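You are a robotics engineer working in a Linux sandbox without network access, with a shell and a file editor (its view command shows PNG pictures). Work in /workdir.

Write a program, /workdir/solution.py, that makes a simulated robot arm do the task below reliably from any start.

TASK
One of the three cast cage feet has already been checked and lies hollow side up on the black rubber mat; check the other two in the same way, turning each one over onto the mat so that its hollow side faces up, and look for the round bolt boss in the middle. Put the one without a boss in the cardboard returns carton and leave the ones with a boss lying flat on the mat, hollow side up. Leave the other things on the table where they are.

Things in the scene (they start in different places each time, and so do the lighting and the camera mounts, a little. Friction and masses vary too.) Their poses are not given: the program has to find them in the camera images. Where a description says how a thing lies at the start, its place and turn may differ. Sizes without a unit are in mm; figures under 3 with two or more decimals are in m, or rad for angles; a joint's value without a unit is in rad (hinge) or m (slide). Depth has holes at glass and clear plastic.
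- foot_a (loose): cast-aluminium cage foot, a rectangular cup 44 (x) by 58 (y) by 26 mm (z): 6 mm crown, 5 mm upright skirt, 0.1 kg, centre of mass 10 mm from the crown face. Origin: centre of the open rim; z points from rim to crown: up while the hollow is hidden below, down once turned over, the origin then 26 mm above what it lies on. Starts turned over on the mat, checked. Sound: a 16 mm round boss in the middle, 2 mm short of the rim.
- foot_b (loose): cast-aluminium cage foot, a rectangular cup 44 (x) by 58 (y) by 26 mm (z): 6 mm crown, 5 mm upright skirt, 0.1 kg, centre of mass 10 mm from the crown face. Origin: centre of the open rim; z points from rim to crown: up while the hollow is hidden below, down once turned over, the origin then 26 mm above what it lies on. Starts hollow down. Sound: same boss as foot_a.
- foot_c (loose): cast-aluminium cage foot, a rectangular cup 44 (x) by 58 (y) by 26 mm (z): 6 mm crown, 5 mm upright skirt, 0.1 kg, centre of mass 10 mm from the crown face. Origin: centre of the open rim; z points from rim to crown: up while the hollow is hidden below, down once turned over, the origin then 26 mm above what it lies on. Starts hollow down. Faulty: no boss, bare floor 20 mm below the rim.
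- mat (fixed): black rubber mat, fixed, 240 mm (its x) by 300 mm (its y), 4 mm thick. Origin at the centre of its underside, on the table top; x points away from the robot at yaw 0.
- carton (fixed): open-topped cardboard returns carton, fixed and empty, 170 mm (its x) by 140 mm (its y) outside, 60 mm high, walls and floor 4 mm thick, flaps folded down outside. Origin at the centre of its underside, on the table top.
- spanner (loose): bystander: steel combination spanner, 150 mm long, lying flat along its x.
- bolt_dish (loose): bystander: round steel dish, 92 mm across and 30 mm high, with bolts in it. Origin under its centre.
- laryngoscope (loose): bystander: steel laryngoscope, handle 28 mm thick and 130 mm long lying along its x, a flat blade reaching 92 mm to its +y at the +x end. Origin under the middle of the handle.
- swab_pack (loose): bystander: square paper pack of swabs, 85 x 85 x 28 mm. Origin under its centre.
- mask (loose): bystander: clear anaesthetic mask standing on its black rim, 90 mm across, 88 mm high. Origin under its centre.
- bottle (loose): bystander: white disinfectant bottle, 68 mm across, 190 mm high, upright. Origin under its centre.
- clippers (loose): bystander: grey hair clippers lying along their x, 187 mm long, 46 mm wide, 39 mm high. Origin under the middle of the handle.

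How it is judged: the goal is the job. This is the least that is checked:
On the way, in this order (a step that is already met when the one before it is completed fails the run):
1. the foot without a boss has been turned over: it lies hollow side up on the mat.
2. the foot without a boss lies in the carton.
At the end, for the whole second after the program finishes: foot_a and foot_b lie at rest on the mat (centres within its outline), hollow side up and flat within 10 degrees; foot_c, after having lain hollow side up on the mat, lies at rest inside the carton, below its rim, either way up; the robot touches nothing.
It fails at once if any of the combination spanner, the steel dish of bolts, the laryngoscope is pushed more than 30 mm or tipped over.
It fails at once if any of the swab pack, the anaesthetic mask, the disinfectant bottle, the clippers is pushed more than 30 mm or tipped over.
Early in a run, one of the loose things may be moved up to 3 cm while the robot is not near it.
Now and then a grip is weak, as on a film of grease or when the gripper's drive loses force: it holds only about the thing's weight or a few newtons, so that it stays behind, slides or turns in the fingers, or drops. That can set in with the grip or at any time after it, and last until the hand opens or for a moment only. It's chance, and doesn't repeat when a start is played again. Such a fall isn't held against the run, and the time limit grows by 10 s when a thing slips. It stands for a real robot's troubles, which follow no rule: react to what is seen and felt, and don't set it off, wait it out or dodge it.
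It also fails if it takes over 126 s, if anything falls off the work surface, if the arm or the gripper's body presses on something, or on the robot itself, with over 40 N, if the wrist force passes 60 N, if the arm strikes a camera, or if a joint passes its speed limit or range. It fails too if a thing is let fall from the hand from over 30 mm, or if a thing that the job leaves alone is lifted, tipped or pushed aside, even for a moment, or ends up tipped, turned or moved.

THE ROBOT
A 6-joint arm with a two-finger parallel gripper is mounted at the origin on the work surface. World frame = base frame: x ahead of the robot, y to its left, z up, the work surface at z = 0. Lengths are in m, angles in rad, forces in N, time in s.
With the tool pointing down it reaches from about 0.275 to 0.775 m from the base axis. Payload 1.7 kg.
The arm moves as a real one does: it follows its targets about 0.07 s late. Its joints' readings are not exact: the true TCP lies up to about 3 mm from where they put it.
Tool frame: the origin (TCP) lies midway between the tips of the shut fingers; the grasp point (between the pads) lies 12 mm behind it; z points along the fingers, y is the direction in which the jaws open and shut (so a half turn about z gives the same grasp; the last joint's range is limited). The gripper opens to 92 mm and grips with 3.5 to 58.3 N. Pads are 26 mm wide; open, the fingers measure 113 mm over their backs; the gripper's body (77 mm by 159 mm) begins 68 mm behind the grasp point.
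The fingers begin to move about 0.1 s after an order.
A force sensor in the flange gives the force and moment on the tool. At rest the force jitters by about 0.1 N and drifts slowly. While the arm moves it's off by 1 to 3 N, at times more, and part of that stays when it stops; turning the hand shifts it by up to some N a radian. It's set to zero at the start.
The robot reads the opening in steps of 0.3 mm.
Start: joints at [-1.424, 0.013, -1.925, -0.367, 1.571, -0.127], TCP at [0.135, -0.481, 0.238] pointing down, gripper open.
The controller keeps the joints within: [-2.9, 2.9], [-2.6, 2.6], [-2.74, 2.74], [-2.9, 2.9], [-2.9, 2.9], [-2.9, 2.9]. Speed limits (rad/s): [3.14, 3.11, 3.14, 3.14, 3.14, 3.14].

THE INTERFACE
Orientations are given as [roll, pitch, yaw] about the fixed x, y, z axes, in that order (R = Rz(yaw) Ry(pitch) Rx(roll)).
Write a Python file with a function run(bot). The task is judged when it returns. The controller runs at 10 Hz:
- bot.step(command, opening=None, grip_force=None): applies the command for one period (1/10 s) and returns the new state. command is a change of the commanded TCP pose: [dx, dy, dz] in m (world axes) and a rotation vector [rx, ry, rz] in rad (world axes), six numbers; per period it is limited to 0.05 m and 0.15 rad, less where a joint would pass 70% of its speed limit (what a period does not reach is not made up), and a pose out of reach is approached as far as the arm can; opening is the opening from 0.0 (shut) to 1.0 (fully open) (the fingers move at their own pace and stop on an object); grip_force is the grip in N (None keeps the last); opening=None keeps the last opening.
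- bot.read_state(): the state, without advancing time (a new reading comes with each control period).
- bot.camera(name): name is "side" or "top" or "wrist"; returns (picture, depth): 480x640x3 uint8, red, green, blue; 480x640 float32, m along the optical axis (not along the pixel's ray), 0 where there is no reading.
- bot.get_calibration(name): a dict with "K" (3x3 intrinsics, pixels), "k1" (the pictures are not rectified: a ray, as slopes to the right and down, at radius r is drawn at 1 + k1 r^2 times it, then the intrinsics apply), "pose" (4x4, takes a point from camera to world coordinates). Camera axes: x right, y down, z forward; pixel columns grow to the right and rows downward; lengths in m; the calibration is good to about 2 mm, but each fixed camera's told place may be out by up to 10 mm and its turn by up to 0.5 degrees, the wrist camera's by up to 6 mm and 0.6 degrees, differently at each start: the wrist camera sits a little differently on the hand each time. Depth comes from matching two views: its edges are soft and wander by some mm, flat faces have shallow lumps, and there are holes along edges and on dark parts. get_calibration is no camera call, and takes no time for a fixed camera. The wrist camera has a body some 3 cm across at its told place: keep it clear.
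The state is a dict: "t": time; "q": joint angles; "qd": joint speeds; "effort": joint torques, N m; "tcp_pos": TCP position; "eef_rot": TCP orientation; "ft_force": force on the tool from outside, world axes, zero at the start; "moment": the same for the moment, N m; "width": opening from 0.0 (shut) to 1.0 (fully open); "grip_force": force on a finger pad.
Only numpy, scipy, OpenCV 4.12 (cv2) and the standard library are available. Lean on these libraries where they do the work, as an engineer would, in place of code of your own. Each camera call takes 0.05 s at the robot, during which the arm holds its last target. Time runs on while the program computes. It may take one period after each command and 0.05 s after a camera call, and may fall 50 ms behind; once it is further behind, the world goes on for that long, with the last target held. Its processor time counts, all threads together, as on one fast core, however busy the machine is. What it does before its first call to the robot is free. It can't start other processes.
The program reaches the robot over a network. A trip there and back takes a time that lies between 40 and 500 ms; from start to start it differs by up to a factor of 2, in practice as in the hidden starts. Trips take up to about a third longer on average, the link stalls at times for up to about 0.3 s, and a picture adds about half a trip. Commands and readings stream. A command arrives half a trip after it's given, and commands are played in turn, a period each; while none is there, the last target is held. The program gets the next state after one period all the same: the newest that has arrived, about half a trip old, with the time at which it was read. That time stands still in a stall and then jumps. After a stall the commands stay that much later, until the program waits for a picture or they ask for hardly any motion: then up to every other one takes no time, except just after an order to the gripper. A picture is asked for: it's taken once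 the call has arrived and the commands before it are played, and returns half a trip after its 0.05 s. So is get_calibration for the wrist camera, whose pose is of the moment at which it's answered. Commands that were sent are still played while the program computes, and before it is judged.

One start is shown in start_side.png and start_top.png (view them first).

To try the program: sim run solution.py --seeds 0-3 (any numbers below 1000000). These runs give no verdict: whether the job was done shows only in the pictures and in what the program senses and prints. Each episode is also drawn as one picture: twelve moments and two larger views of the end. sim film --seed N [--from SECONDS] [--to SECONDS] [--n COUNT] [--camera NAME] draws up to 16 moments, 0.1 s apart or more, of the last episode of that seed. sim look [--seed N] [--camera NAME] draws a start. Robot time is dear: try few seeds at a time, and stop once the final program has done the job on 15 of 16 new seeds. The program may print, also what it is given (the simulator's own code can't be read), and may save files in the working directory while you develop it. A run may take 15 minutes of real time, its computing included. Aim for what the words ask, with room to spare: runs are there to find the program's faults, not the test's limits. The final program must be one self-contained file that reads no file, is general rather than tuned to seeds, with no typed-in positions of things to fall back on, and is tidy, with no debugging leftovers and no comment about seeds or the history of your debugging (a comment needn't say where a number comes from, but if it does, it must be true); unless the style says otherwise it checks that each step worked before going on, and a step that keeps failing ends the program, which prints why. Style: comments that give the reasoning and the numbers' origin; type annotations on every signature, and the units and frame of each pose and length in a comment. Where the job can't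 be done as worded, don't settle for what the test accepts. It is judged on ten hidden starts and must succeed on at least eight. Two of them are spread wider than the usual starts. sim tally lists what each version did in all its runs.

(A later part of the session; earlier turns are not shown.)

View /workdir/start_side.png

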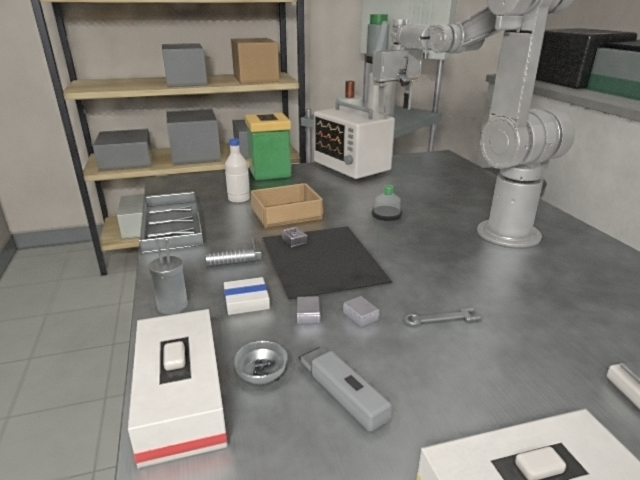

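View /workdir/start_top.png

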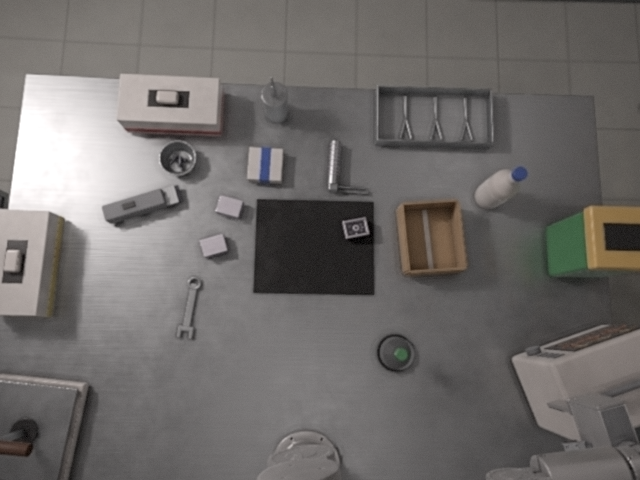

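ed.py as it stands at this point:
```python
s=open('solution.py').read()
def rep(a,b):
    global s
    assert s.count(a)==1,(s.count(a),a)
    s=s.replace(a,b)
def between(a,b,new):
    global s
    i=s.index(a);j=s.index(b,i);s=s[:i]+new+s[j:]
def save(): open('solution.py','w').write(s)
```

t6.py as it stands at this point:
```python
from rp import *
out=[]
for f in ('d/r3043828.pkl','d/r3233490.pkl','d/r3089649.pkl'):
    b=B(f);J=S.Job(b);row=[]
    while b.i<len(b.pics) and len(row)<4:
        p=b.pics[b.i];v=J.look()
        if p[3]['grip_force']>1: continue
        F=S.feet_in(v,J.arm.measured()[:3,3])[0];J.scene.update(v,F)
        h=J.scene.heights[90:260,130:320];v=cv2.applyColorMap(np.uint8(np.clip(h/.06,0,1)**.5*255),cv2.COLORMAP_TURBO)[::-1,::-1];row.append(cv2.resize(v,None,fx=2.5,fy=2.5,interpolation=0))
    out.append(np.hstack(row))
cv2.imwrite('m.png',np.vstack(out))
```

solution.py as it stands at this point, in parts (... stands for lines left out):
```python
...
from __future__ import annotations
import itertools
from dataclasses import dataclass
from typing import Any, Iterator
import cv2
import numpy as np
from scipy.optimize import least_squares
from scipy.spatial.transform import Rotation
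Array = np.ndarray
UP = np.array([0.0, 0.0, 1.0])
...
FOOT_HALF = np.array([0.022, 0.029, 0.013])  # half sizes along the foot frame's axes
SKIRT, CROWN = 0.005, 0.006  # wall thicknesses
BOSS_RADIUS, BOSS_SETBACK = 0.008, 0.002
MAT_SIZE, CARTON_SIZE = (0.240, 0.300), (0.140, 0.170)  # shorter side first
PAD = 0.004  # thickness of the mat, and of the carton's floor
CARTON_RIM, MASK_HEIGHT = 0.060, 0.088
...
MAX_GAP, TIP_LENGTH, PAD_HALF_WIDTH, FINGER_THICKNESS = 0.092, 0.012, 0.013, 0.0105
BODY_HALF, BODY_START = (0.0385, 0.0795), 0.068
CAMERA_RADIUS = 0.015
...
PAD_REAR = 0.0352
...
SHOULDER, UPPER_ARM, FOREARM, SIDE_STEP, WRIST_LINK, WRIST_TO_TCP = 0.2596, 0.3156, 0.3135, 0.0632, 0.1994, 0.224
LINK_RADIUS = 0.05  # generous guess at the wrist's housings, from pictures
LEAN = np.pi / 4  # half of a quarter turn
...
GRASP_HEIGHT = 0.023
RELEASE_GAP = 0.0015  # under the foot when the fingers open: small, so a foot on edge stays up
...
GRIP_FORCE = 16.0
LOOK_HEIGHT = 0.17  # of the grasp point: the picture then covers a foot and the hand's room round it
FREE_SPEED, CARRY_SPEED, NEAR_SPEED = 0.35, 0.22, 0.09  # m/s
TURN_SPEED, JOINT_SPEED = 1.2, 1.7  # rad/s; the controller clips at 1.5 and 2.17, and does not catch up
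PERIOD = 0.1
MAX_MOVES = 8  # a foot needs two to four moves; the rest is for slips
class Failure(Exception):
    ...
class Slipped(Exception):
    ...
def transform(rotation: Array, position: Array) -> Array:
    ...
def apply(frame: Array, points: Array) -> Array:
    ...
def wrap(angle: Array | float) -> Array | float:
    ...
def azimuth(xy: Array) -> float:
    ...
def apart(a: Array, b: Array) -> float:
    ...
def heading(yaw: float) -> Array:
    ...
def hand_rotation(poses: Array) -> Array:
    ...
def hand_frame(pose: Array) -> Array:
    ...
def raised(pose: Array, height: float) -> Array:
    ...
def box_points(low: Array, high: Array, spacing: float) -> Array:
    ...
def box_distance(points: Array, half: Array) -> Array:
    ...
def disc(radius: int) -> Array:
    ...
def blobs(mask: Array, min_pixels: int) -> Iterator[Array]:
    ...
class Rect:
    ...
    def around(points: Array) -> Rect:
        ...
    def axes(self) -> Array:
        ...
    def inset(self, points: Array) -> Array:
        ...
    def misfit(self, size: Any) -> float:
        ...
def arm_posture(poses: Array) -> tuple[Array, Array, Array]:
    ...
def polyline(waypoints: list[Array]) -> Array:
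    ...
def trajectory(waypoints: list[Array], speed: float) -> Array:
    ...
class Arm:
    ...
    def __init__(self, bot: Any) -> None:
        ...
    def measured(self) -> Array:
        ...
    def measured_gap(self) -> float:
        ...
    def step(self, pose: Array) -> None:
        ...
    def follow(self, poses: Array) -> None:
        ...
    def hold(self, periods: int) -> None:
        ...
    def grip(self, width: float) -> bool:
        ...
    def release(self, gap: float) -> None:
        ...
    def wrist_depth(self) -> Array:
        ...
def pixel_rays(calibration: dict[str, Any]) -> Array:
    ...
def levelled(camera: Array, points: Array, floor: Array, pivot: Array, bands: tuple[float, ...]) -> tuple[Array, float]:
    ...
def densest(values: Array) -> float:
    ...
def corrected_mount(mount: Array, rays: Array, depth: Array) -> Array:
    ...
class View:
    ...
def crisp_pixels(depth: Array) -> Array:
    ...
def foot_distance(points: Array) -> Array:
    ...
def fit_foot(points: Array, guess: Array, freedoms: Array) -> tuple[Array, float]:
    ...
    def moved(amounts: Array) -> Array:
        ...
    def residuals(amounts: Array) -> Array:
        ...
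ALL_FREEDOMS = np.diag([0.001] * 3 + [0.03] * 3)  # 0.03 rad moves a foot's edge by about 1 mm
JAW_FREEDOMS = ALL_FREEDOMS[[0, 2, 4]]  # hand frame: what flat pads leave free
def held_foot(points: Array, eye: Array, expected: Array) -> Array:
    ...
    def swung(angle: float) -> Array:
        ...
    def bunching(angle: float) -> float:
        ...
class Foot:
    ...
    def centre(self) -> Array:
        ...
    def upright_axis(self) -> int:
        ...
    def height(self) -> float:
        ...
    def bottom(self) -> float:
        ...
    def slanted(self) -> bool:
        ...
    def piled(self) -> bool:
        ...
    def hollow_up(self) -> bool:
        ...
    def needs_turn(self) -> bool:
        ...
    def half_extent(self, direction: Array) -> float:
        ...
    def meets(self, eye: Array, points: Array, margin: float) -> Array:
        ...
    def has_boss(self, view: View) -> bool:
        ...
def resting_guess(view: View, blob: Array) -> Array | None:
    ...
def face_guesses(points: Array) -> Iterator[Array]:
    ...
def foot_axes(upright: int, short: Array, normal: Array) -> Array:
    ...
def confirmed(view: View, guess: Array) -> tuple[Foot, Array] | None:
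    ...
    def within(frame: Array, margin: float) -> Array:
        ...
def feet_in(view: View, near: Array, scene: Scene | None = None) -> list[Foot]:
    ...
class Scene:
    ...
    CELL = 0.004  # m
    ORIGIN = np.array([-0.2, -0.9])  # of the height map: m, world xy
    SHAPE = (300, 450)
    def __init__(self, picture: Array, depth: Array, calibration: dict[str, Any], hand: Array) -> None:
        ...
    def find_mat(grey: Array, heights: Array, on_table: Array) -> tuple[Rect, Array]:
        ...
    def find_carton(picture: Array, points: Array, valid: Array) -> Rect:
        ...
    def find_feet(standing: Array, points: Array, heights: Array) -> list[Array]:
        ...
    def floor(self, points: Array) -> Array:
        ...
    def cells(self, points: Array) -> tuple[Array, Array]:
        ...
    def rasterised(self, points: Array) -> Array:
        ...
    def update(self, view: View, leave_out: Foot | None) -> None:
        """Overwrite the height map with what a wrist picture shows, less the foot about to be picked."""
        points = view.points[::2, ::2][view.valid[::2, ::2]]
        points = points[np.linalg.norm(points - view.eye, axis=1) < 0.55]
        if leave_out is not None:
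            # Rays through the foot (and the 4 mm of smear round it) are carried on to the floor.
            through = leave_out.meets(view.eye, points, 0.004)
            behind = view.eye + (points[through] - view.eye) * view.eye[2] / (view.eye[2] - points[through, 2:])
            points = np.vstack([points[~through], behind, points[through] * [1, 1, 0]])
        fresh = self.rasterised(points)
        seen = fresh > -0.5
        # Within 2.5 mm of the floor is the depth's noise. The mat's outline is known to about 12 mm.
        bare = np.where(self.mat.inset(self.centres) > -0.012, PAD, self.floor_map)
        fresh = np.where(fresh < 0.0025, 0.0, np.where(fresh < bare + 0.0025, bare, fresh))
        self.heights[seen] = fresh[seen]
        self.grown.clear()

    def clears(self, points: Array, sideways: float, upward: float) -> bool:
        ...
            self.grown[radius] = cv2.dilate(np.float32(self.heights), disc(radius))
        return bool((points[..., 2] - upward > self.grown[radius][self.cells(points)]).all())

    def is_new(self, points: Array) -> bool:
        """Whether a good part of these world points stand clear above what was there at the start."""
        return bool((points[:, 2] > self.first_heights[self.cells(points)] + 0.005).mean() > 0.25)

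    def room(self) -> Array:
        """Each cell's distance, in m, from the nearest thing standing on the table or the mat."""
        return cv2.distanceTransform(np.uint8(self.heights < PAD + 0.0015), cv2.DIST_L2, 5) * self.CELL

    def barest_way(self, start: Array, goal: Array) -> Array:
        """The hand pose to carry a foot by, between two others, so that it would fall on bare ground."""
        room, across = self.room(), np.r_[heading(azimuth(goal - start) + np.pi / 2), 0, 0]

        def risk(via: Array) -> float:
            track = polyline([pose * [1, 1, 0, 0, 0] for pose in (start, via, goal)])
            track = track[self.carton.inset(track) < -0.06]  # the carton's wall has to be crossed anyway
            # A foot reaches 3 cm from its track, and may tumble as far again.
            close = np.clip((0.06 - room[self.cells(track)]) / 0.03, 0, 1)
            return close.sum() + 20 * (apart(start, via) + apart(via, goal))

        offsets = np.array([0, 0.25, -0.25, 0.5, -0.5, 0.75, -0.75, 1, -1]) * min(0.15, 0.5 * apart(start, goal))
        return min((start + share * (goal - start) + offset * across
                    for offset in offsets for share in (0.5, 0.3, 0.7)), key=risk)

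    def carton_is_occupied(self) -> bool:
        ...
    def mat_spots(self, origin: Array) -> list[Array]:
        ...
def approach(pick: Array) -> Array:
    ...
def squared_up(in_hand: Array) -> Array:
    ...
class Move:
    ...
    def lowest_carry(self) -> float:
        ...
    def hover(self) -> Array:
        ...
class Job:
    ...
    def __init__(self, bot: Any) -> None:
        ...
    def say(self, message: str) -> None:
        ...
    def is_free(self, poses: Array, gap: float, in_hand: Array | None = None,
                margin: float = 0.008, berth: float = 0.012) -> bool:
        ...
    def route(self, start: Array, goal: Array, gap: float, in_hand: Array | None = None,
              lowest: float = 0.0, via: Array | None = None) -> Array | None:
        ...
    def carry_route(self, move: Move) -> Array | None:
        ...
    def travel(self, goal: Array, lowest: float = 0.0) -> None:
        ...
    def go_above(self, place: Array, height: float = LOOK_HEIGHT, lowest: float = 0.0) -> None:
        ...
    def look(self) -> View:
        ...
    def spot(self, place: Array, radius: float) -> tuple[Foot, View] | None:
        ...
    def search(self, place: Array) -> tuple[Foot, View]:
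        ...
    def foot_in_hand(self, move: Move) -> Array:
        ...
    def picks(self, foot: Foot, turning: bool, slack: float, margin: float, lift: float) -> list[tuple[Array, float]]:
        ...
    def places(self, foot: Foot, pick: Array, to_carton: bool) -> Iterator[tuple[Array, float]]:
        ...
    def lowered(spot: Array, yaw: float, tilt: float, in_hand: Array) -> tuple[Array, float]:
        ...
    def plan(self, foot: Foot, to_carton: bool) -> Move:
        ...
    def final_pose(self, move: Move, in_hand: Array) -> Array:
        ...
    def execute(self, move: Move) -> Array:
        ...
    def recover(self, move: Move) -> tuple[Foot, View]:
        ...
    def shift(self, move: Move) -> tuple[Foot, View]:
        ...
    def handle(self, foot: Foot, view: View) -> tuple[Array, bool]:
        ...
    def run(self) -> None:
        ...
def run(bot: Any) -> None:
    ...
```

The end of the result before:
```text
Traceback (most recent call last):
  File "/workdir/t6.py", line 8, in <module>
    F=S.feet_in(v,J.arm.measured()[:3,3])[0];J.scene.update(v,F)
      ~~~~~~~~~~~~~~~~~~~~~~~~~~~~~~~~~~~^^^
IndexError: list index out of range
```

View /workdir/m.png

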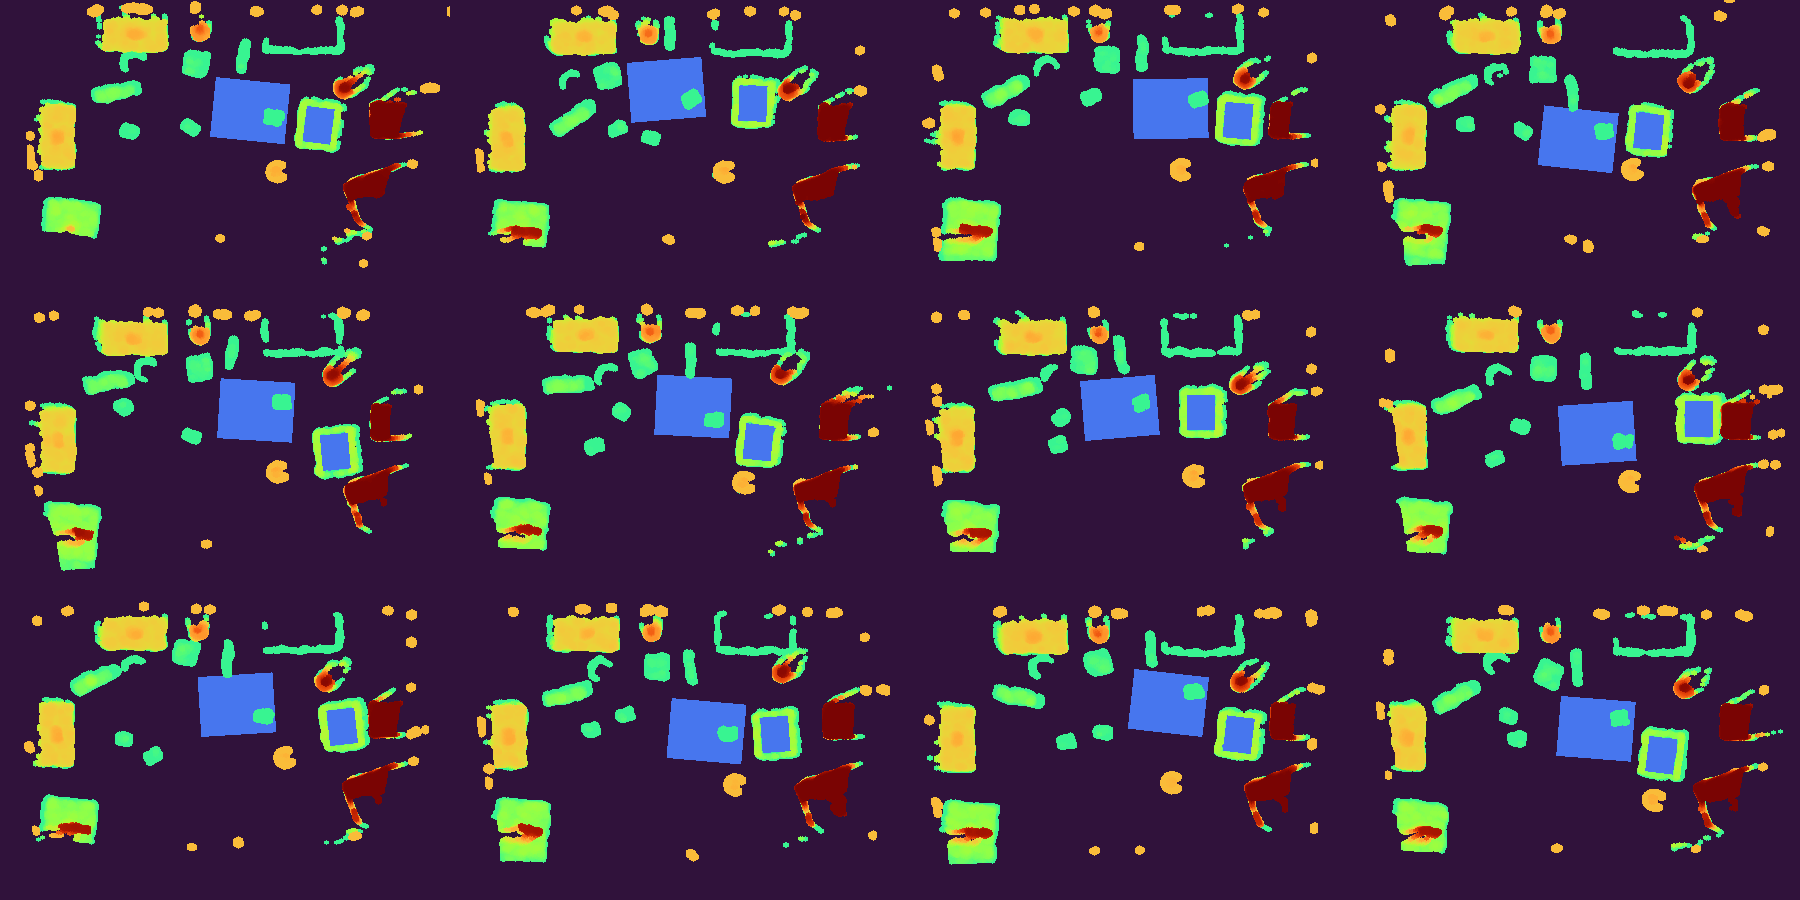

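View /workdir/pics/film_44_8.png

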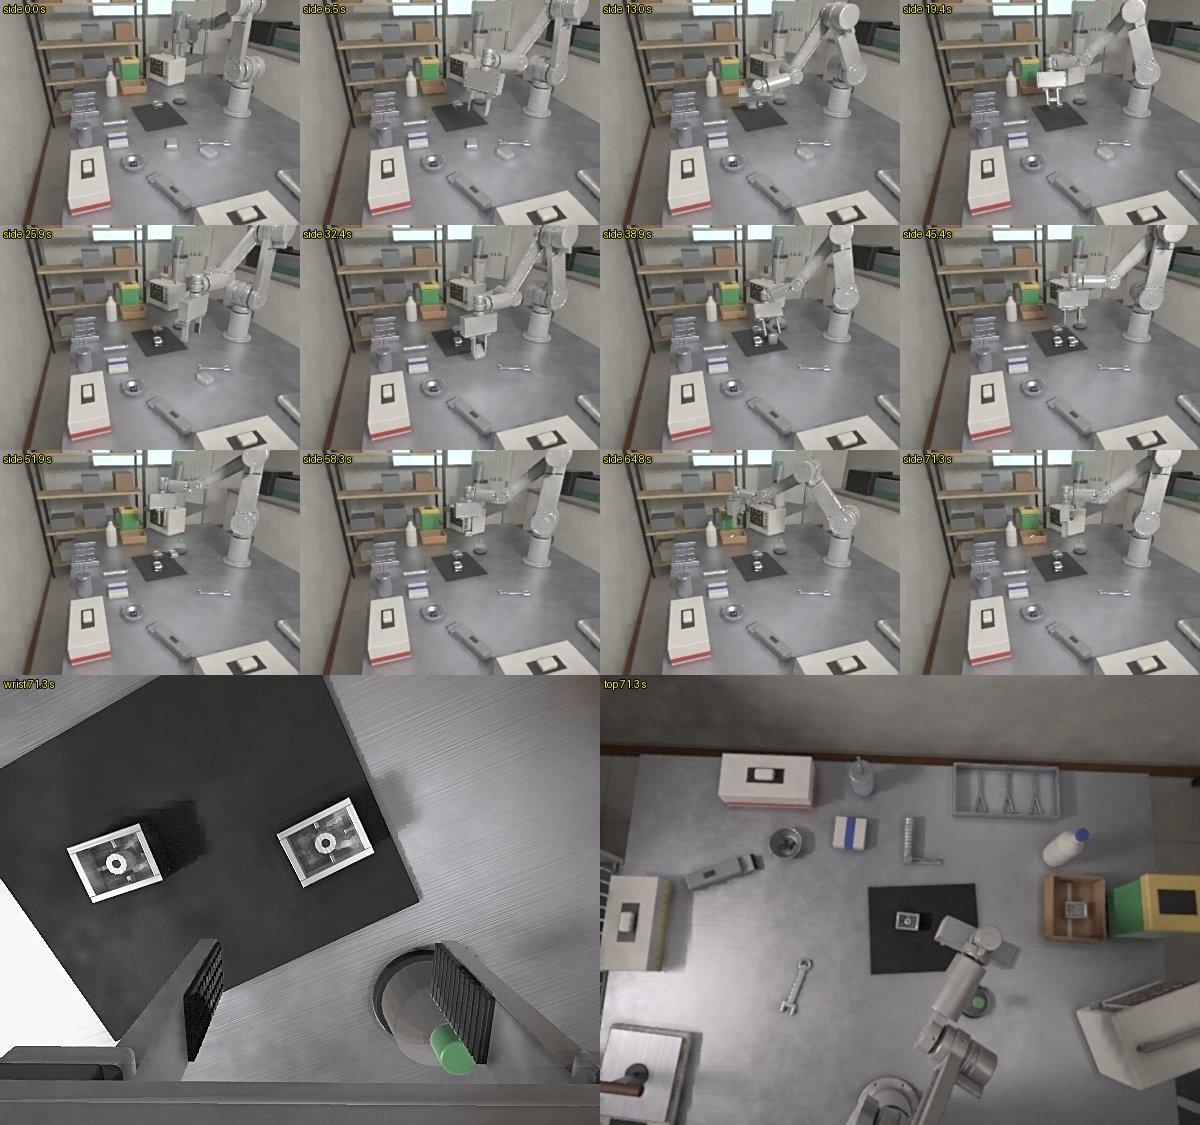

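```bash
cd /workdir; sed -i "s/F=S.feet_in(v,J.arm.measured()\[:3,3\])\[0\]/F=(S.feet_in(v,J.arm.measured()[:3,3])+[None])[0]/; s#'d/r3089649.pkl'#'d/r2962648.pkl'#" t6.py; python3 t6.py
```

View /workdir/m.png

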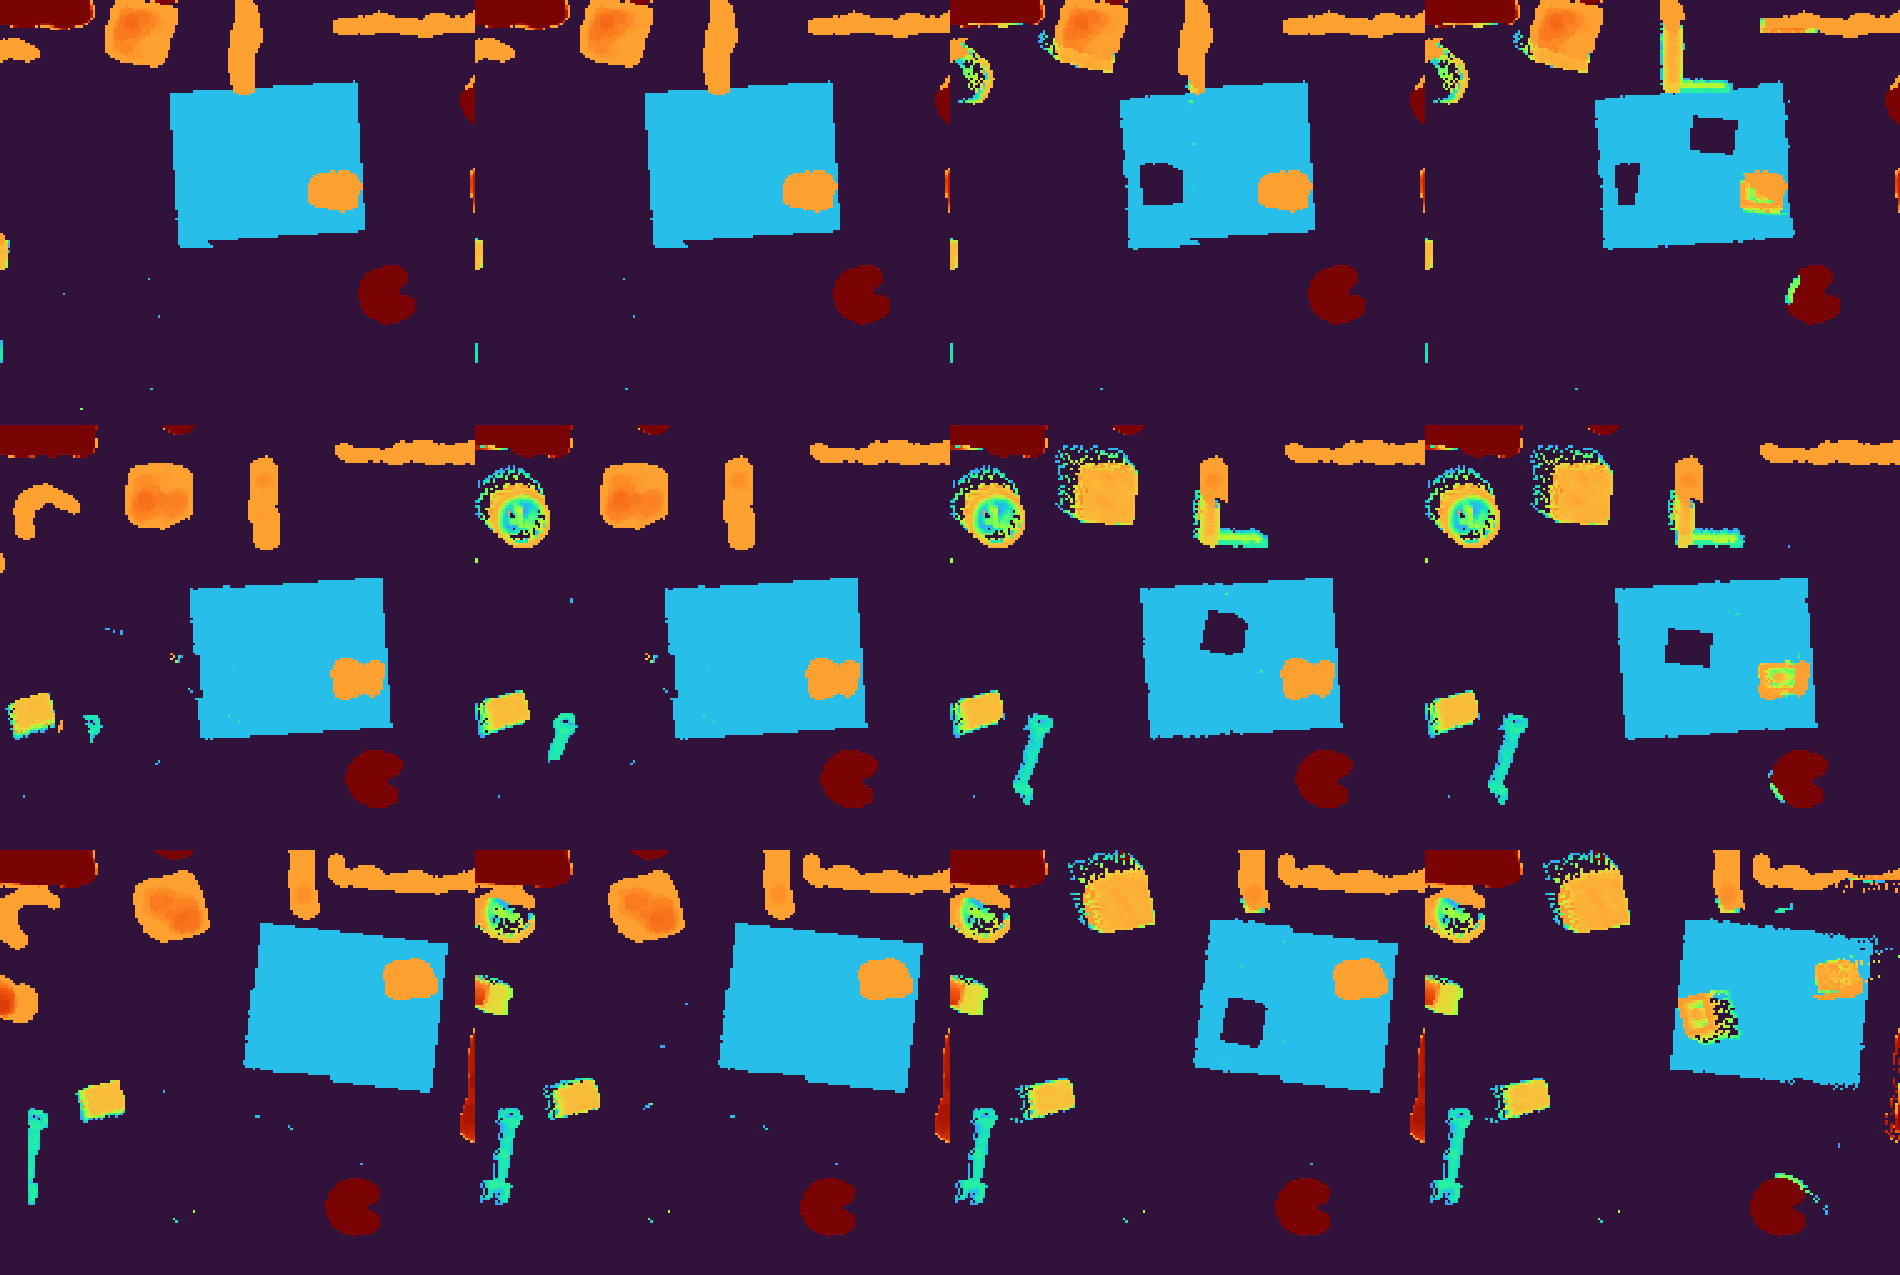

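```bash
cd /workdir; python3 - <<'E'
from ed import *
rep('''            points = np.vstack([points[~through], behind, points[through] * [1, 1, 0]])
''','''            vacated = np.vstack([behind, points[through]])
            vacated[:, 2] = self.floor(vacated)
            points = np.vstack([points[~through], vacated])
''')
rep('''        fresh = np.where(fresh < 0.0025, 0.0, np.where(fresh < bare + 0.0025, bare, fresh))
''','''        # So are specks of a few cells: every real thing is larger.
        _, labels, stats, _ = cv2.connectedComponentsWithStats(np.uint8(fresh > bare + 0.0025))
        real = (labels > 0) & (stats[labels, cv2.CC_STAT_AREA] > 5)
        fresh = np.where(real, fresh, np.where(fresh < 0.0025, 0.0, bare))
''')
rep('''        # Within 2.5 mm of the floor is the depth's noise. The mat's outline is known to about 12 mm.
''','''        # The mat's outline is known to about 12 mm.
''')
rep("# So are specks of a few cells: every real thing is larger.","# Heights within 2.5 mm of the floor are noise, and so are specks of a few cells.")
rep('''    def room(self) -> Array:
        """Each cell's distance, in m, from the nearest thing standing on the table or the mat."""
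        return cv2.distanceTransform(np.uint8(self.heights < PAD + 0.0015), cv2.DIST_L2, 5) * self.CELL
''','''    def room(self, ignore: Array | bool = False) -> Array:
        """Each cell's distance, in m, from the nearest thing that stands in a cell not to be ignored."""
        return cv2.distanceTransform(np.uint8((self.heights < PAD + 0.0015) | ignore), cv2.DIST_L2, 5) * self.CELL
''')
between("        room, across = self.room()","        offsets =",'''        # A foot reaches 3 cm from its track, and may tumble as far again. A knocked foot on the mat
        # can be put right and another thing cannot, so those count three times.
        danger = sum(weight * np.clip((0.06 - room) / 0.03, 0, 1)
                     for weight, room in ((1, self.room()), (2, self.room(self.floor_map > 0))))
        across = np.r_[heading(azimuth(goal - start) + np.pi / 2), 0, 0]

        def risk(via: Array) -> float:
            track = polyline([pose * [1, 1, 0, 0, 0] for pose in (start, via, goal)])
            track = track[self.carton.inset(track) < -0.06]  # the carton's wall has to be crossed anyway
            # Each 5 cm more of way costs as much as 1 cm over a foot.
            return danger[self.cells(track)].sum() + 20 * (apart(start, via) + apart(via, goal))

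''')
save()
E
awk 'length>120{print FILENAME":"NR": "length}' solution.py; sed -n 225,1100p solution.py
```

```text
solution.py:411: 123
solution.py:580: 122
solution.py:596: 121
solution.py:904: 129
solution.py:916: 126
solution.py:993: 122
solution.py:1051: 124
    # A short moving average eases the start and the stop and rounds the corners.
    window = np.array([1, 2, 2, 1]) / 6
    return np.column_stack([np.convolve(np.pad(np.interp(ticks, times, column), 3, "edge"), window, "valid")
                            for column in dense.T])[1:]


class Arm:
    """Streams hand poses and gripper orders to the robot."""

    def __init__(self, bot: Any) -> None:
        self.bot = bot
        self.state = bot.read_state()
        self.commanded = self.measured()  # transform of the hand frame, in the joint readings' terms
        self.pose = np.r_[self.commanded[:3, 3], self.state["eef_rot"][2], 0.0]  # last hand pose sent
        self.gap = MAX_GAP  # ordered distance between the pads, m
        self.held: float | None = None  # width of what should be in the fingers, m
        self.height_error = 0.0  # joint readings' height minus the true one, m; the pictures tell it

    def measured(self) -> Array:
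        """Transform of the hand frame according to the newest joint readings."""
        rotation = Rotation.from_euler("xyz", self.state["eef_rot"]).as_matrix()
        return transform(rotation, self.state["tcp_pos"] - TIP_LENGTH * rotation[:, 2])

    def measured_gap(self) -> float:
        """Distance between the pads, in m, according to the newest reading."""
        return self.state["width"] * MAX_GAP

    def step(self, pose: Array) -> None:
        """Command a hand pose for one period. Raises Slipped if the fingers have closed on nothing."""
        target = hand_frame(raised(pose, self.height_error))
        shift = (target - self.commanded) @ [0, 0, TIP_LENGTH, 1]
        turn = Rotation.from_matrix(target[:3, :3] @ self.commanded[:3, :3].T).as_rotvec()
        self.state = self.bot.step(np.r_[shift[:3], turn], self.gap / MAX_GAP, GRIP_FORCE)
        self.commanded, self.pose = target, pose
        if self.held is not None and self.measured_gap() < self.held - 0.008:
            raise Slipped("the fingers closed on nothing")

    def follow(self, poses: Array) -> None:
        """Play a trajectory of hand poses."""
        for pose in poses:
            self.step(pose)

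    def hold(self, periods: int) -> None:
        """Stay where the hand is."""
        self.follow(np.tile(self.pose, (periods, 1)))

    def grip(self, width: float) -> bool:
        """Close on something of this width, in m. Returns whether the readings confirm it."""
        self.gap = 0.0
        for _ in range(20):  # 2 s: the closing, the slowest trip and a stall
            self.hold(1)
            if self.measured_gap() < width - 0.008:
                break
            if self.measured_gap() < width + 0.004 and self.state["grip_force"] > 0.2:
                self.held = width
                return True
        return False

    def release(self, gap: float) -> None:
        """Open to gap, in m. Orders are played in turn, so three periods cover the fingers' travel."""
        self.held, self.gap = None, gap
        self.hold(3)

    def wrist_depth(self) -> Array:
        """Wrist depth picture (m) with the arm at rest, and joint readings to go with it."""
        self.hold(3)  # the arm runs 0.07 s behind its targets, and sways a little as it stops
        depth = self.bot.camera("wrist")[1]
        self.state = self.bot.read_state()
        return depth


# -------------------------------------------------------------------------------------- perception

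def pixel_rays(calibration: dict[str, Any]) -> Array:
    """Each pixel's ray, (480, 640, 3) in the camera frame, scaled to a depth of 1."""
    pixels = np.stack(np.meshgrid(np.arange(640.0), np.arange(480.0)), -1).reshape(-1, 1, 2)
    slopes = cv2.undistortPoints(pixels, calibration["K"], np.array([calibration["k1"], 0, 0, 0]))
    return np.dstack([slopes.reshape(480, 640, 2), np.ones((480, 640))])


def levelled(camera: Array, points: Array, floor: Array, pivot: Array, bands: tuple[float, ...]) -> tuple[Array, float]:
    """Correct a camera's transform so that the table it sees is level and at z = 0.

    points are in m, world frame as the camera has it; floor is the height expected under each.
    The camera is turned about pivot (m, world). bands are the narrowing inlier distances, in m.
    Also returns by how much, in m, the table was seen too high.
    """
    design = np.column_stack([points[:, :2] - pivot[:2], np.ones(len(points))])
    heights, plane = points[:, 2] - floor, np.zeros(3)
    for band in bands:
        near = np.abs(heights - design @ plane) < band
        if near.sum() < 200:  # too little of the table has a reading
            break
        plane = np.linalg.lstsq(design[near], heights[near], rcond=None)[0]
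    turn = Rotation.from_rotvec([-plane[1], plane[0], 0]).as_matrix()
    return transform(turn, pivot - turn @ pivot - [0, 0, plane[2]]) @ camera, float(plane[2])


def densest(values: Array) -> float:
    """Where values, in m, bunch: a face's position among the stray points from its soft edges."""
    if len(values) < 30:
        raise Failure("the wrist camera does not see the fingers")
    values = np.sort(values)
    ends = np.searchsorted(values, values + 0.0015)
    first = int(np.argmax(ends - np.arange(len(values))))
    return float(values[first:ends[first]].mean())


def corrected_mount(mount: Array, rays: Array, depth: Array) -> Array:
    """Correct the wrist camera's told transform to the hand frame, from a picture of the open fingers.

    The told place may be 6 mm out, and a quarter turn makes a sideways error into one of height.
    The fingers' sides fix x, the pads' faces y and the pads' rear edge z.
    """
    x, y, z = apply(mount, rays[depth > 0] * depth[depth > 0, None]).T
    beside_pads = (z > -0.030) & (z < -0.008) & (np.abs(np.abs(y) - 0.05) < 0.015) & (np.abs(x) < 0.03)
    side = np.mean([densest(x[beside_pads & (sign * y > 0)]) for sign in (-1, 1)])
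    across = (x < side - 0.003) & (x > side - 0.020)
    left, right = (densest(y[beside_pads & across & (sign * y > 0)]) for sign in (-1, 1))
    rear = densest(z[across & (np.abs(z + PAD_REAR) < 0.018) & (np.abs(y - right - 0.0014) < 0.0006)])
    error = np.array([side - PAD_HALF_WIDTH, (left + right) / 2, rear + PAD_REAR])
    if np.abs(error).max() > 0.016:
        raise Failure("the fingers are not where the wrist camera should see them")
    return transform(np.eye(3), -error) @ mount


@dataclass
class View:
    """A wrist picture as points: in m, world frame, one a pixel."""
    points: Array
    valid: Array  # pixels with a reading that is not of the gripper
    crisp: Array  # of those, the ones not smeared across an edge
    fringe: Array  # pixels by the gripper or the picture's edge: what reaches them may be cut off
    eye: Array  # the camera's position


def crisp_pixels(depth: Array) -> Array:
    """Pixels on a face less than about 70 degrees to the camera; steeper ones are mostly edge smear."""
    return (depth > 0) & (cv2.morphologyEx(depth, cv2.MORPH_GRADIENT, np.ones((3, 3))) < 0.014 * depth)


def foot_distance(points: Array) -> Array:
    """Distance, in m, of points in the foot frame from a foot's surface, with or without a boss."""
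    hollow_half = FOOT_HALF - [SKIRT, SKIRT, 0]
    cup = np.maximum(box_distance(points, FOOT_HALF), -box_distance(points + [0, 0, CROWN], hollow_half))
    boss = np.maximum(np.hypot(points[:, 0], points[:, 1]) - BOSS_RADIUS,
                      np.abs(points[:, 2]) - (FOOT_HALF[2] - BOSS_SETBACK))
    return np.where(np.abs(boss) < np.abs(cup), boss, cup)


def fit_foot(points: Array, guess: Array, freedoms: Array) -> tuple[Array, float]:
    """Fit the foot's shape to points (m), from a guess at the transform from the foot to their frame.

    Each row of freedoms is a permitted motion: a shift (m) and a turn about the foot's middle (rad).
    Returns the transform and the mean distance left, in m.
    """
    points = points[::len(points) // 400 + 1]

    def moved(amounts: Array) -> Array:
        motion = amounts @ freedoms
        return transform(Rotation.from_rotvec(motion[3:]).as_matrix() @ guess[:3, :3], guess[:3, 3] + motion[:3])

    def residuals(amounts: Array) -> Array:
        frame = moved(amounts)
        # In mm. The faint pull towards the guess settles directions that the points leave open.
        return np.r_[1000 * foot_distance((points - frame[:3, 3]) @ frame[:3, :3]), 0.3 * amounts]

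    fit = least_squares(residuals, np.zeros(len(freedoms)), loss="soft_l1", max_nfev=15, ftol=1e-3)
    return moved(fit.x), float(np.abs(fit.fun[:len(points)]).mean() / 1000)


ALL_FREEDOMS = np.diag([0.001] * 3 + [0.03] * 3)  # 0.03 rad moves a foot's edge by about 1 mm
JAW_FREEDOMS = ALL_FREEDOMS[[0, 2, 4]]  # hand frame: what flat pads leave free


def held_foot(points: Array, eye: Array, expected: Array) -> Array:
    """Transform from the foot frame to the hand frame, from points on a held foot.

    The points and the camera's position are in m, hand frame; expected is the transform as picked.
    """
    # It may have slid or swung round the jaw axis. Along the foot's own axes the points bunch into
    # faces, which gives the swing up to quarter turns; the outermost points then give the place.
    def swung(angle: float) -> Array:
        return Rotation.from_euler("y", angle).as_matrix() @ expected[:3, :3]

    def bunching(angle: float) -> float:
        return sum(np.square(np.histogram(along, 120, (-0.06, 0.06))[0]).sum() for along in (points[::3] @ swung(angle)).T)

    swing = max(np.radians(np.arange(-45, 45)), key=bunching)
    options = []
    for angle in swing + np.array([0, 1, -1, 2]) * np.pi / 2:
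        rotation = swung(angle)
        low, high = np.percentile(points @ rotation, [0.5, 99.5], axis=0)
        # Trust the end that faces the camera or, if neither does, the one the gripper's body cannot hide.
        viewpoint = eye @ rotation
        trust_high = (viewpoint > high) | ((viewpoint > low) & (rotation[0] > 0))
        centre = rotation @ np.where(trust_high, high - FOOT_HALF, low + FOOT_HALF)
        frame, error = fit_foot(points, transform(rotation, centre * [1, 0, 1]), JAW_FREEDOMS)
        # One flat face fits several ways: favour the way that leaves least unseen, then the least swing.
        unseen = np.abs(2 * FOOT_HALF - (high - low))[np.abs(rotation[1]) < 0.5].min()
        options.append((error + 0.03 * unseen + 0.00005 * abs(angle), frame))
    return min(options, key=lambda option: option[0])[1]


@dataclass
class Foot:
    """A foot at rest."""
    frame: Array  # transform of the foot frame

    @property
    def centre(self) -> Array:
        """The middle of its box: m, world."""
        return self.frame[:3, 3]

    @property
    def upright_axis(self) -> int:
        """Which of its axes is nearest to upright."""
        return int(np.argmax(np.abs(self.frame[2, :3])))

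    @property
    def height(self) -> float:
        """Its size along that axis, m."""
        return float(2 * FOOT_HALF[self.upright_axis])

    @property
    def bottom(self) -> float:
        """Height of its lowest corner: m, world."""
        return self.centre[2] - self.half_extent(UP)

    @property
    def slanted(self) -> bool:
        """Whether no face is within 20 degrees of level; the mat's edge tips it by only half that."""
        return bool(abs(self.frame[2, self.upright_axis]) < np.cos(np.radians(20)))

    @property
    def piled(self) -> bool:
        """Whether it leans against or lies on something other than the table or the mat."""
        return self.slanted or bool(self.bottom > PAD + 0.005)

    @property
    def hollow_up(self) -> bool:
        """Whether it is hollow side up and flat within 6 degrees (the task allows 10)."""
        return bool(self.frame[2, 2] < -np.cos(np.radians(6)))

    @property
    def needs_turn(self) -> bool:
        """Whether it lies on some other face than its crown."""
        return bool(self.frame[2, 2] > -0.7)

    def half_extent(self, direction: Array) -> float:
        """Half its size, in m, along a world direction."""
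        return float(np.abs(direction @ self.frame[:3, :3]) @ FOOT_HALF)

    def meets(self, eye: Array, points: Array, margin: float) -> Array:
        """Which rays, from eye to each point (m, world), enter its box grown by margin (m)."""
        start, rays = apply(np.linalg.inv(self.frame), eye), (points - eye) @ self.frame[:3, :3]
        half = np.copysign(FOOT_HALF + margin, rays)
        enters, leaves = ((-half - start) / rays).max(1), ((half - start) / rays).min(1)
        return (enters < leaves) & (enters < 1.02)

    def has_boss(self, view: View) -> bool:
        """Look into the hollow: the middle is 2 mm below the rim with a boss and 20 mm without."""
        local = apply(np.linalg.inv(self.frame), view.points[view.valid])
        middle = local[np.hypot(local[:, 0], local[:, 1]) < BOSS_RADIUS - 0.002]
        if len(middle) < 20:
            raise Failure("the middle of the foot cannot be seen")
        return bool(np.median(middle[:, 2]) + FOOT_HALF[2] < 0.011)


def resting_guess(view: View, blob: Array) -> Array | None:
    """Rough transform of a foot lying level on its own, if a raised blob of pixels has that outline."""
    points = view.points[blob & view.valid]
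    top = np.percentile(points[:, 2], 90)
    outline = Rect.around(points[points[:, 2] > top - 0.009])
    upright = int(np.argmin(np.abs(2 * FOOT_HALF + PAD / 2 - top)))
    bottom = top - 2 * FOOT_HALF[upright]
    if outline.misfit(np.sort(2 * np.delete(FOOT_HALF, upright))) > 0.010 or not -0.004 < bottom < 0.010:
        return None
    return transform(foot_axes(upright, heading(outline.yaw), UP), np.r_[outline.centre, (top + bottom) / 2])


def face_guesses(points: Array) -> Iterator[Array]:
    """Rough transforms of a foot at any slant that has these points (m, world) as one of its flat faces."""
    middle = points.mean(0)
    basis = np.linalg.svd(points - middle, full_matrices=False)[2]
    normal = basis[2] * np.sign(basis[2, 2])
    outline = Rect.around((points - middle) @ basis.T)
    middle, short = middle + outline.centre @ basis[:2], outline.axes()[0] @ basis[:2]
    # Each outer face and the hollow's floor: axis, sides, and height above the foot's middle (m).
    faces = [(axis, np.sort(2 * np.delete(FOOT_HALF, axis)), FOOT_HALF[axis]) for axis in range(3)]
    faces.append((2, 2 * (FOOT_HALF[:2] - SKIRT), CROWN - FOOT_HALF[2]))
    for axis, size, height in faces:
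        if outline.misfit(size - 0.005) < 0.008:  # smear takes some 2.5 mm off each edge
            yield transform(foot_axes(axis, short, normal), middle - height * normal)


def foot_axes(upright: int, short: Array, normal: Array) -> Array:
    """Rotation of a foot with that axis along normal, and the shorter other one along short (world)."""
    shorter, longer = sorted((axis for axis in range(3) if axis != upright), key=lambda axis: FOOT_HALF[axis])
< truncated lines 307-633 >
..., 0.08, 0.12, 0.17, 0.23):
            level = max(start[2], goal[2], lowest) + extra
            first, last = raised(start, level - start[2]), raised(goal, level - goal[2])
            # Detours: stand the hand upright on the way, and also swing wide of the base.
            upright_first, upright_last = first * [1, 1, 1, 1, 0], last * [1, 1, 1, 1, 0]
            wide = (upright_first + upright_last) / 2
            wide[:2] *= (np.hypot(*first[:2]) + np.hypot(*last[:2])) / 2 / np.hypot(*wide[:2])
            detours = [[], [upright_first, upright_last], [upright_first, wide, upright_last]]
            for detour in detours if via is None else [[raised(via, level - via[2])]]:
                crossing = [first, *detour, last]
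                # The trajectory cuts the corners by some mm, so the crossing is checked a little low.
                if self.is_free(raised(polyline(crossing), -0.006), gap, in_hand):
                    return trajectory([start, *crossing, goal], speed)
        return None

    def carry_route(self, move: Move) -> Array | None:
        """Trajectory of a move, from the pick to just above the placing."""
        for via in (self.scene.barest_way(move.pick, move.hover), None):
            path = self.route(move.pick, move.hover, move.width, move.in_hand, move.lowest_carry, via)
            if path is not None:
                return path
        return None

    def travel(self, goal: Array, lowest: float = 0.0) -> None:
        """Take the empty hand to a hand pose."""
        path = self.route(self.arm.pose, goal, MAX_GAP, lowest=lowest)
        if path is None:
            raise Failure(f"there is no free way to {goal[:3].round(3)}")
        self.arm.follow(path)

    def go_above(self, place: Array, height: float = LOOK_HEIGHT, lowest: float = 0.0) -> None:
        """Point the hand down with place (m, world) in mid picture, halfway from camera to fingers."""
        facing = azimuth(place)
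        present = np.clip(self.arm.pose[3] - azimuth(self.arm.pose), -2.0, 2.0)  # spares turning the wrist
        for extra, yaw in itertools.product((0.0, 0.05, 0.1), facing + np.array([present, 0.0, 1.57, -1.57])):
            pose = np.r_[place[:2] - 0.035 * heading(yaw)[:2], height + extra, yaw, 0.0]
            if self.is_free(pose[None], MAX_GAP):
                self.travel(pose, lowest)
                return
        raise Failure(f"the hand cannot get above {place[:2].round(3)}")

    # -- looking

    def look(self) -> View:
        """A wrist picture from where the hand is, levelled on the table in it."""
        depth = cv2.medianBlur(self.arm.wrist_depth(), 3)
        hand = self.arm.measured()
        local = self.rays * depth[..., None]
        x, _, z = np.moveaxis(apply(self.mount, local), -1, 0)
        gripper = (depth > 0) & (np.abs(x) < 0.035) & (z < TIP_LENGTH + 0.003)
        hidden = cv2.dilate(np.uint8(gripper), disc(8))  # with the smear round it
        valid = (depth > 0) & (hidden == 0)
        sample = apply(hand @ self.mount, local[::5, ::5][(valid & (depth < 0.6))[::5, ::5]])
        sample = sample[np.abs(self.scene.mat.inset(sample)) > 0.015]  # near the edge, mat or table is unsure
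        camera, error = levelled(hand @ self.mount, sample, self.scene.floor(sample), hand[:3, 3], (0.008, 0.004, 0.002, 0.0015))
        self.height_errors.append(error)
        self.arm.height_error = float(np.median(self.height_errors))  # one picture alone may catch a sway
        fringe = cv2.dilate(hidden, disc(3), borderValue=1) > 0
        return View(apply(camera, local), valid, valid & crisp_pixels(depth), fringe, camera[:3, 3])

    def spot(self, place: Array, radius: float) -> tuple[Foot, View] | None:
        """Look for the foot being handled within radius (m) of place (m, world)."""
        view = self.look()
        feet = feet_in(view, place, self.scene if self.slips else None)
        for other in self.others:
            # Another foot's place may be 5 cm out: 3 cm if it was moved, the rest from the top camera.
            nearest = min((foot for foot in feet if not foot.piled), key=lambda foot: apart(foot.centre, other), default=None)
            if nearest and apart(nearest.centre, other) < min(apart(nearest.centre, place), 0.05):
                feet = [foot for foot in feet if foot is not nearest]
        if feet and apart(feet[0].centre, place) < radius:
            return feet[0], view
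        self.scene.update(view, None)
        return None

    def search(self, place: Array) -> tuple[Foot, View]:
        """Find a foot that is not where it was expected: look from higher up, in a ring round place."""
        self.arm.gap = MAX_GAP
        for offset in ((0, 0), (-0.1, 0), (0.1, 0), (0, 0.15), (0, -0.15)):
            try:
                self.go_above(place[:2] + offset, LOOK_HEIGHT + 0.04)
            except Failure:
                continue
            if seen := self.spot(place, 0.3):
                return seen
        raise Failure(f"a foot was lost near {place[:2].round(3)}")

    def foot_in_hand(self, move: Move) -> Array:
        """Measure the transform from the foot frame to the hand frame."""
        depth = cv2.medianBlur(self.arm.wrist_depth(), 3)
        crisp = crisp_pixels(depth)
        points = apply(self.mount, self.rays[crisp] * depth[crisp, None])
        above_floor = apply(hand_frame(self.arm.pose), points)[:, 2] > PAD + 0.006
        points = points[above_floor & (np.abs(points[:, 1]) < move.width / 2 - 0.003)
                        & (np.hypot(points[:, 0], points[:, 2]) < 0.055)]
        if len(points) < 300:
            raise Slipped("the foot is not seen in the fingers")
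        return held_foot(points, self.mount[:3, 3], move.in_hand)

    # -- planning

    def picks(self, foot: Foot, turning: bool, slack: float, margin: float, lift: float) -> list[tuple[Array, float]]:
        """Free hand poses to pick the foot with, best first, each with the foot's width (m) in the jaws.

        The jaws open by slack more than that, clear other things by margin and grip higher than usual
        by lift (all m). With turning, only poses from which a quarter turn brings the hollow further up.
        """
        options = []
        for axis, sign in itertools.product((0, 1), (1, -1)):
            if abs(foot.frame[2, axis]) > 0.5:  # closing pads square up a foot that slants by less
                continue
            facing = azimuth(foot.centre)
            yaw = facing + wrap(azimuth(sign * foot.frame[:2, axis]) + np.pi / 2 - facing)
            forward, width = heading(yaw), 2 * FOOT_HALF[axis]
            # A quarter turn takes the top to the front and the front to the bottom.
            crown = foot.frame[:3, 2]
            helps = -crown @ forward < crown[2] - 0.5
            if turning and not helps:
                continue
            # The front face becomes the bottom, so the grasp point keeps its height from that too.
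            setback = max(GRASP_HEIGHT - foot.half_extent(forward), 0.0) if turning else 0.0
            pose = np.r_[foot.centre - setback * forward, yaw, -LEAN if turning else 0.0]
            pose[2] += max(GRASP_HEIGHT - foot.height / 2, 0.0) + lift
            if (self.is_free(polyline([approach(pose), pose]), width + slack, margin=margin)
                    and self.route(self.arm.pose, approach(pose), MAX_GAP) is not None):
                # Little wrist travel, and rather across the long side: the foot then stands lower.
                cost = abs(yaw - self.arm.pose[3]) + abs(abs(yaw - facing) - np.pi / 2) + 0.8 * (axis == 0)
                cost += 2 * (not helps and foot.needs_turn) + 10 * abs(foot.frame[2, axis])
                options.append((cost, pose, width))
        return [(pose, width) for _, pose, width in sorted(options, key=lambda option: option[0])]

    def places(self, foot: Foot, pick: Array, to_carton: bool) -> Iterator[tuple[Array, float]]:
        """Candidate positions (m, world xy) and hand yaws to set the foot down with, best first."""
        if to_carton:
            carton = self.scene.carton
            facing = azimuth(carton.centre)
            yaws = facing + wrap(carton.yaw + np.arange(4) * np.pi / 2 - facing)
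            for shift in ((0, 0), (-0.015, 0), (0.015, 0), (0, -0.025), (0, 0.025)):
                for yaw in sorted(yaws, key=lambda yaw: abs(yaw - pick[3])):
                    yield carton.centre + shift @ carton.axes(), yaw
            return
        # With the jaw axis towards the base the hand leans sideways, which keeps the wrist high and in reach.
        for spot in self.scene.mat_spots(foot.centre):
            yaws = azimuth(spot) + np.outer([1, -1], np.pi / 2 + np.array([0, 0.3, -0.3])).ravel()
            for yaw in sorted(yaws, key=lambda yaw: abs(yaw - pick[3]) + 1.2 * abs(abs(yaw - azimuth(spot)) - np.pi / 2)):
                yield spot, yaw

    @staticmethod
    def lowered(spot: Array, yaw: float, tilt: float, in_hand: Array) -> tuple[Array, float]:
        """Hand pose that sets the foot down at spot (m, world xy), on the mat or in the carton.

        Also returns how far, in m, the foot then falls: more when the fingertips would touch first.
        """
        foot = Foot(hand_frame(np.array([0, 0, 0, yaw, tilt])) @ in_hand)
        foot_depth = -foot.bottom
        tip_depth = TIP_LENGTH * np.cos(tilt) + PAD_HALF_WIDTH * abs(np.sin(tilt))
        height = max(foot_depth + RELEASE_GAP, tip_depth + 0.004)
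        return np.r_[spot - foot.centre[:2], PAD + height, yaw, tilt], height - foot_depth

    def plan(self, foot: Foot, to_carton: bool) -> Move:
        """The next move: a quarter turn if there is room for one, else a carry with the hand upright."""
        needs_turn = foot.needs_turn and not to_carton
        # From roomy to tight; the last two grip high, over something that the foot leans on.
        styles = [(False, 0.024, 0.008, 0.0), (False, 0.014, 0.004, 0.0), (False, 0.014, 0.004, 0.006),
                  (False, 0.010, 0.0, 0.011)]
        if needs_turn and not foot.piled:
            styles.insert(0, (True, 0.024, 0.008, 0.0))
        for turning, slack, margin, lift in styles:
            for pick, width in self.picks(foot, turning, slack, margin, lift):
                in_hand = squared_up(np.linalg.inv(hand_frame(pick)) @ foot.frame)
                # If possible, keep clear even of a thing that was moved 3 cm after it was last seen.
                for berth, (spot, yaw) in itertools.product((0.04, 0.012), self.places(foot, pick, to_carton)):
                    place, _ = self.lowered(spot, yaw, LEAN * turning, in_hand)
                    # A foot that is still to be turned needs room for the hand to lean both ways.
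                    tilts = (-LEAN, 0.0, LEAN) if needs_turn else (0.0,)
                    poses = np.array([np.r_[place[:2], max(place[2], PAD + GRASP_HEIGHT), yaw, tilt] for tilt in tilts])
                    move = Move(pick, place, in_hand, width, width + slack, to_carton)
                    if self.is_free(poses, move.gap, berth=berth) and self.carry_route(move) is not None:
                        return move
        raise Failure(f"there is no room to move the foot at {foot.centre[:2].round(3)}")

    def final_pose(self, move: Move, in_hand: Array) -> Array:
        """The hand pose to let go at, given how the foot really sits in the fingers."""
        spot, yaw = (hand_frame(move.place) @ move.in_hand)[:2, 3], move.place[3]
        # The tilts at which a face is level lie a quarter turn apart.
        side = in_hand[:3, 2]
        level = np.arctan2(-side[0], -side[2]) + np.arange(-3, 4) * np.pi / 2
        options = []
        for tilt in level[np.abs(level) < LEAN + 0.1]:
            pose, fall = self.lowered(spot, yaw, tilt, in_hand)
            if self.is_free(raised(pose, 0.001)[None], move.gap, margin=0.004):
                options.append((200 * fall + (hand_rotation(pose) @ side)[2], pose))
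        if not options:
            return self.lowered(spot, yaw, move.place[4], in_hand)[0]
        return min(options, key=lambda option: option[0])[1]

    # -- doing

    def execute(self, move: Move) -> Array:
        """Pick and place. Returns the transform the foot should now have; raises Slipped if it was lost."""
        arm = self.arm
        arm.gap = move.gap
        arm.follow(trajectory([arm.pose, move.pick + 0.3 * (approach(move.pick) - move.pick), move.pick], 1.4 * NEAR_SPEED))
        if not arm.grip(move.width):
            arm.release(move.gap)
            raise Slipped("the fingers did not close on the foot")
        arm.follow(self.carry_route(move))
        in_hand = self.foot_in_hand(move)
        place = self.final_pose(move, in_hand)
        waypoints = [arm.pose, place]
        if abs(place[4] - arm.pose[4]) > 0.15:  # it has turned in the fingers: level it in the air
            level = max(arm.pose[2], place[2] + 0.02)
            waypoints[1:1] = [raised(arm.pose, level - arm.pose[2]), raised(place, level - place[2])]
        arm.follow(trajectory(waypoints, NEAR_SPEED))
        arm.hold(1)
        arm.release(move.gap)
        return hand_frame(place) @ in_hand

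    def recover(self, move: Move) -> tuple[Foot, View]:
        """Get clear after a slip and find the foot again."""
        arm = self.arm
        self.slips += 1
        where = arm.measured()[:3, 3]  # m, world
        arm.held = None
        # Up first: the fingers may have shut just over the foot, and would sweep it aside as they open.
        arm.follow(trajectory([arm.pose, raised(arm.pose, 0.04)], FREE_SPEED))
        if arm.gap == 0 and arm.measured_gap() > 0.003:  # caught again somehow: it must not fall from here
            self.travel(raised(move.place, 0.012))
            arm.release(move.gap)
            where = move.place[:3]
        return self.search(where)

    def shift(self, move: Move) -> tuple[Foot, View]:
        """Make a move and see what came of it."""
        try:
            expected = Foot(self.execute(move))
        except Slipped as reason:
            self.say(f"{reason}; looking for the foot")
            return self.recover(move)
        # If there is a quarter turn to come, look from where that starts.
        next_pick = np.r_[expected.centre[:2], PAD + max(GRASP_HEIGHT, expected.height / 2), move.place[3], -LEAN]
        if expected.needs_turn and not move.to_carton and self.is_free(approach(next_pick)[None], MAX_GAP):
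            self.travel(approach(next_pick))
        else:
            self.go_above(expected.centre, LOOK_HEIGHT - 0.04)
        return self.spot(expected.centre, 0.08) or self.search(expected.centre)

    def handle(self, foot: Foot, view: View) -> tuple[Array, bool]:
        """Turn a foot over onto the mat and check it; if faulty, take it on to the carton.

        Returns where it ends up (m, world xy), and whether it is sound.
        """
```

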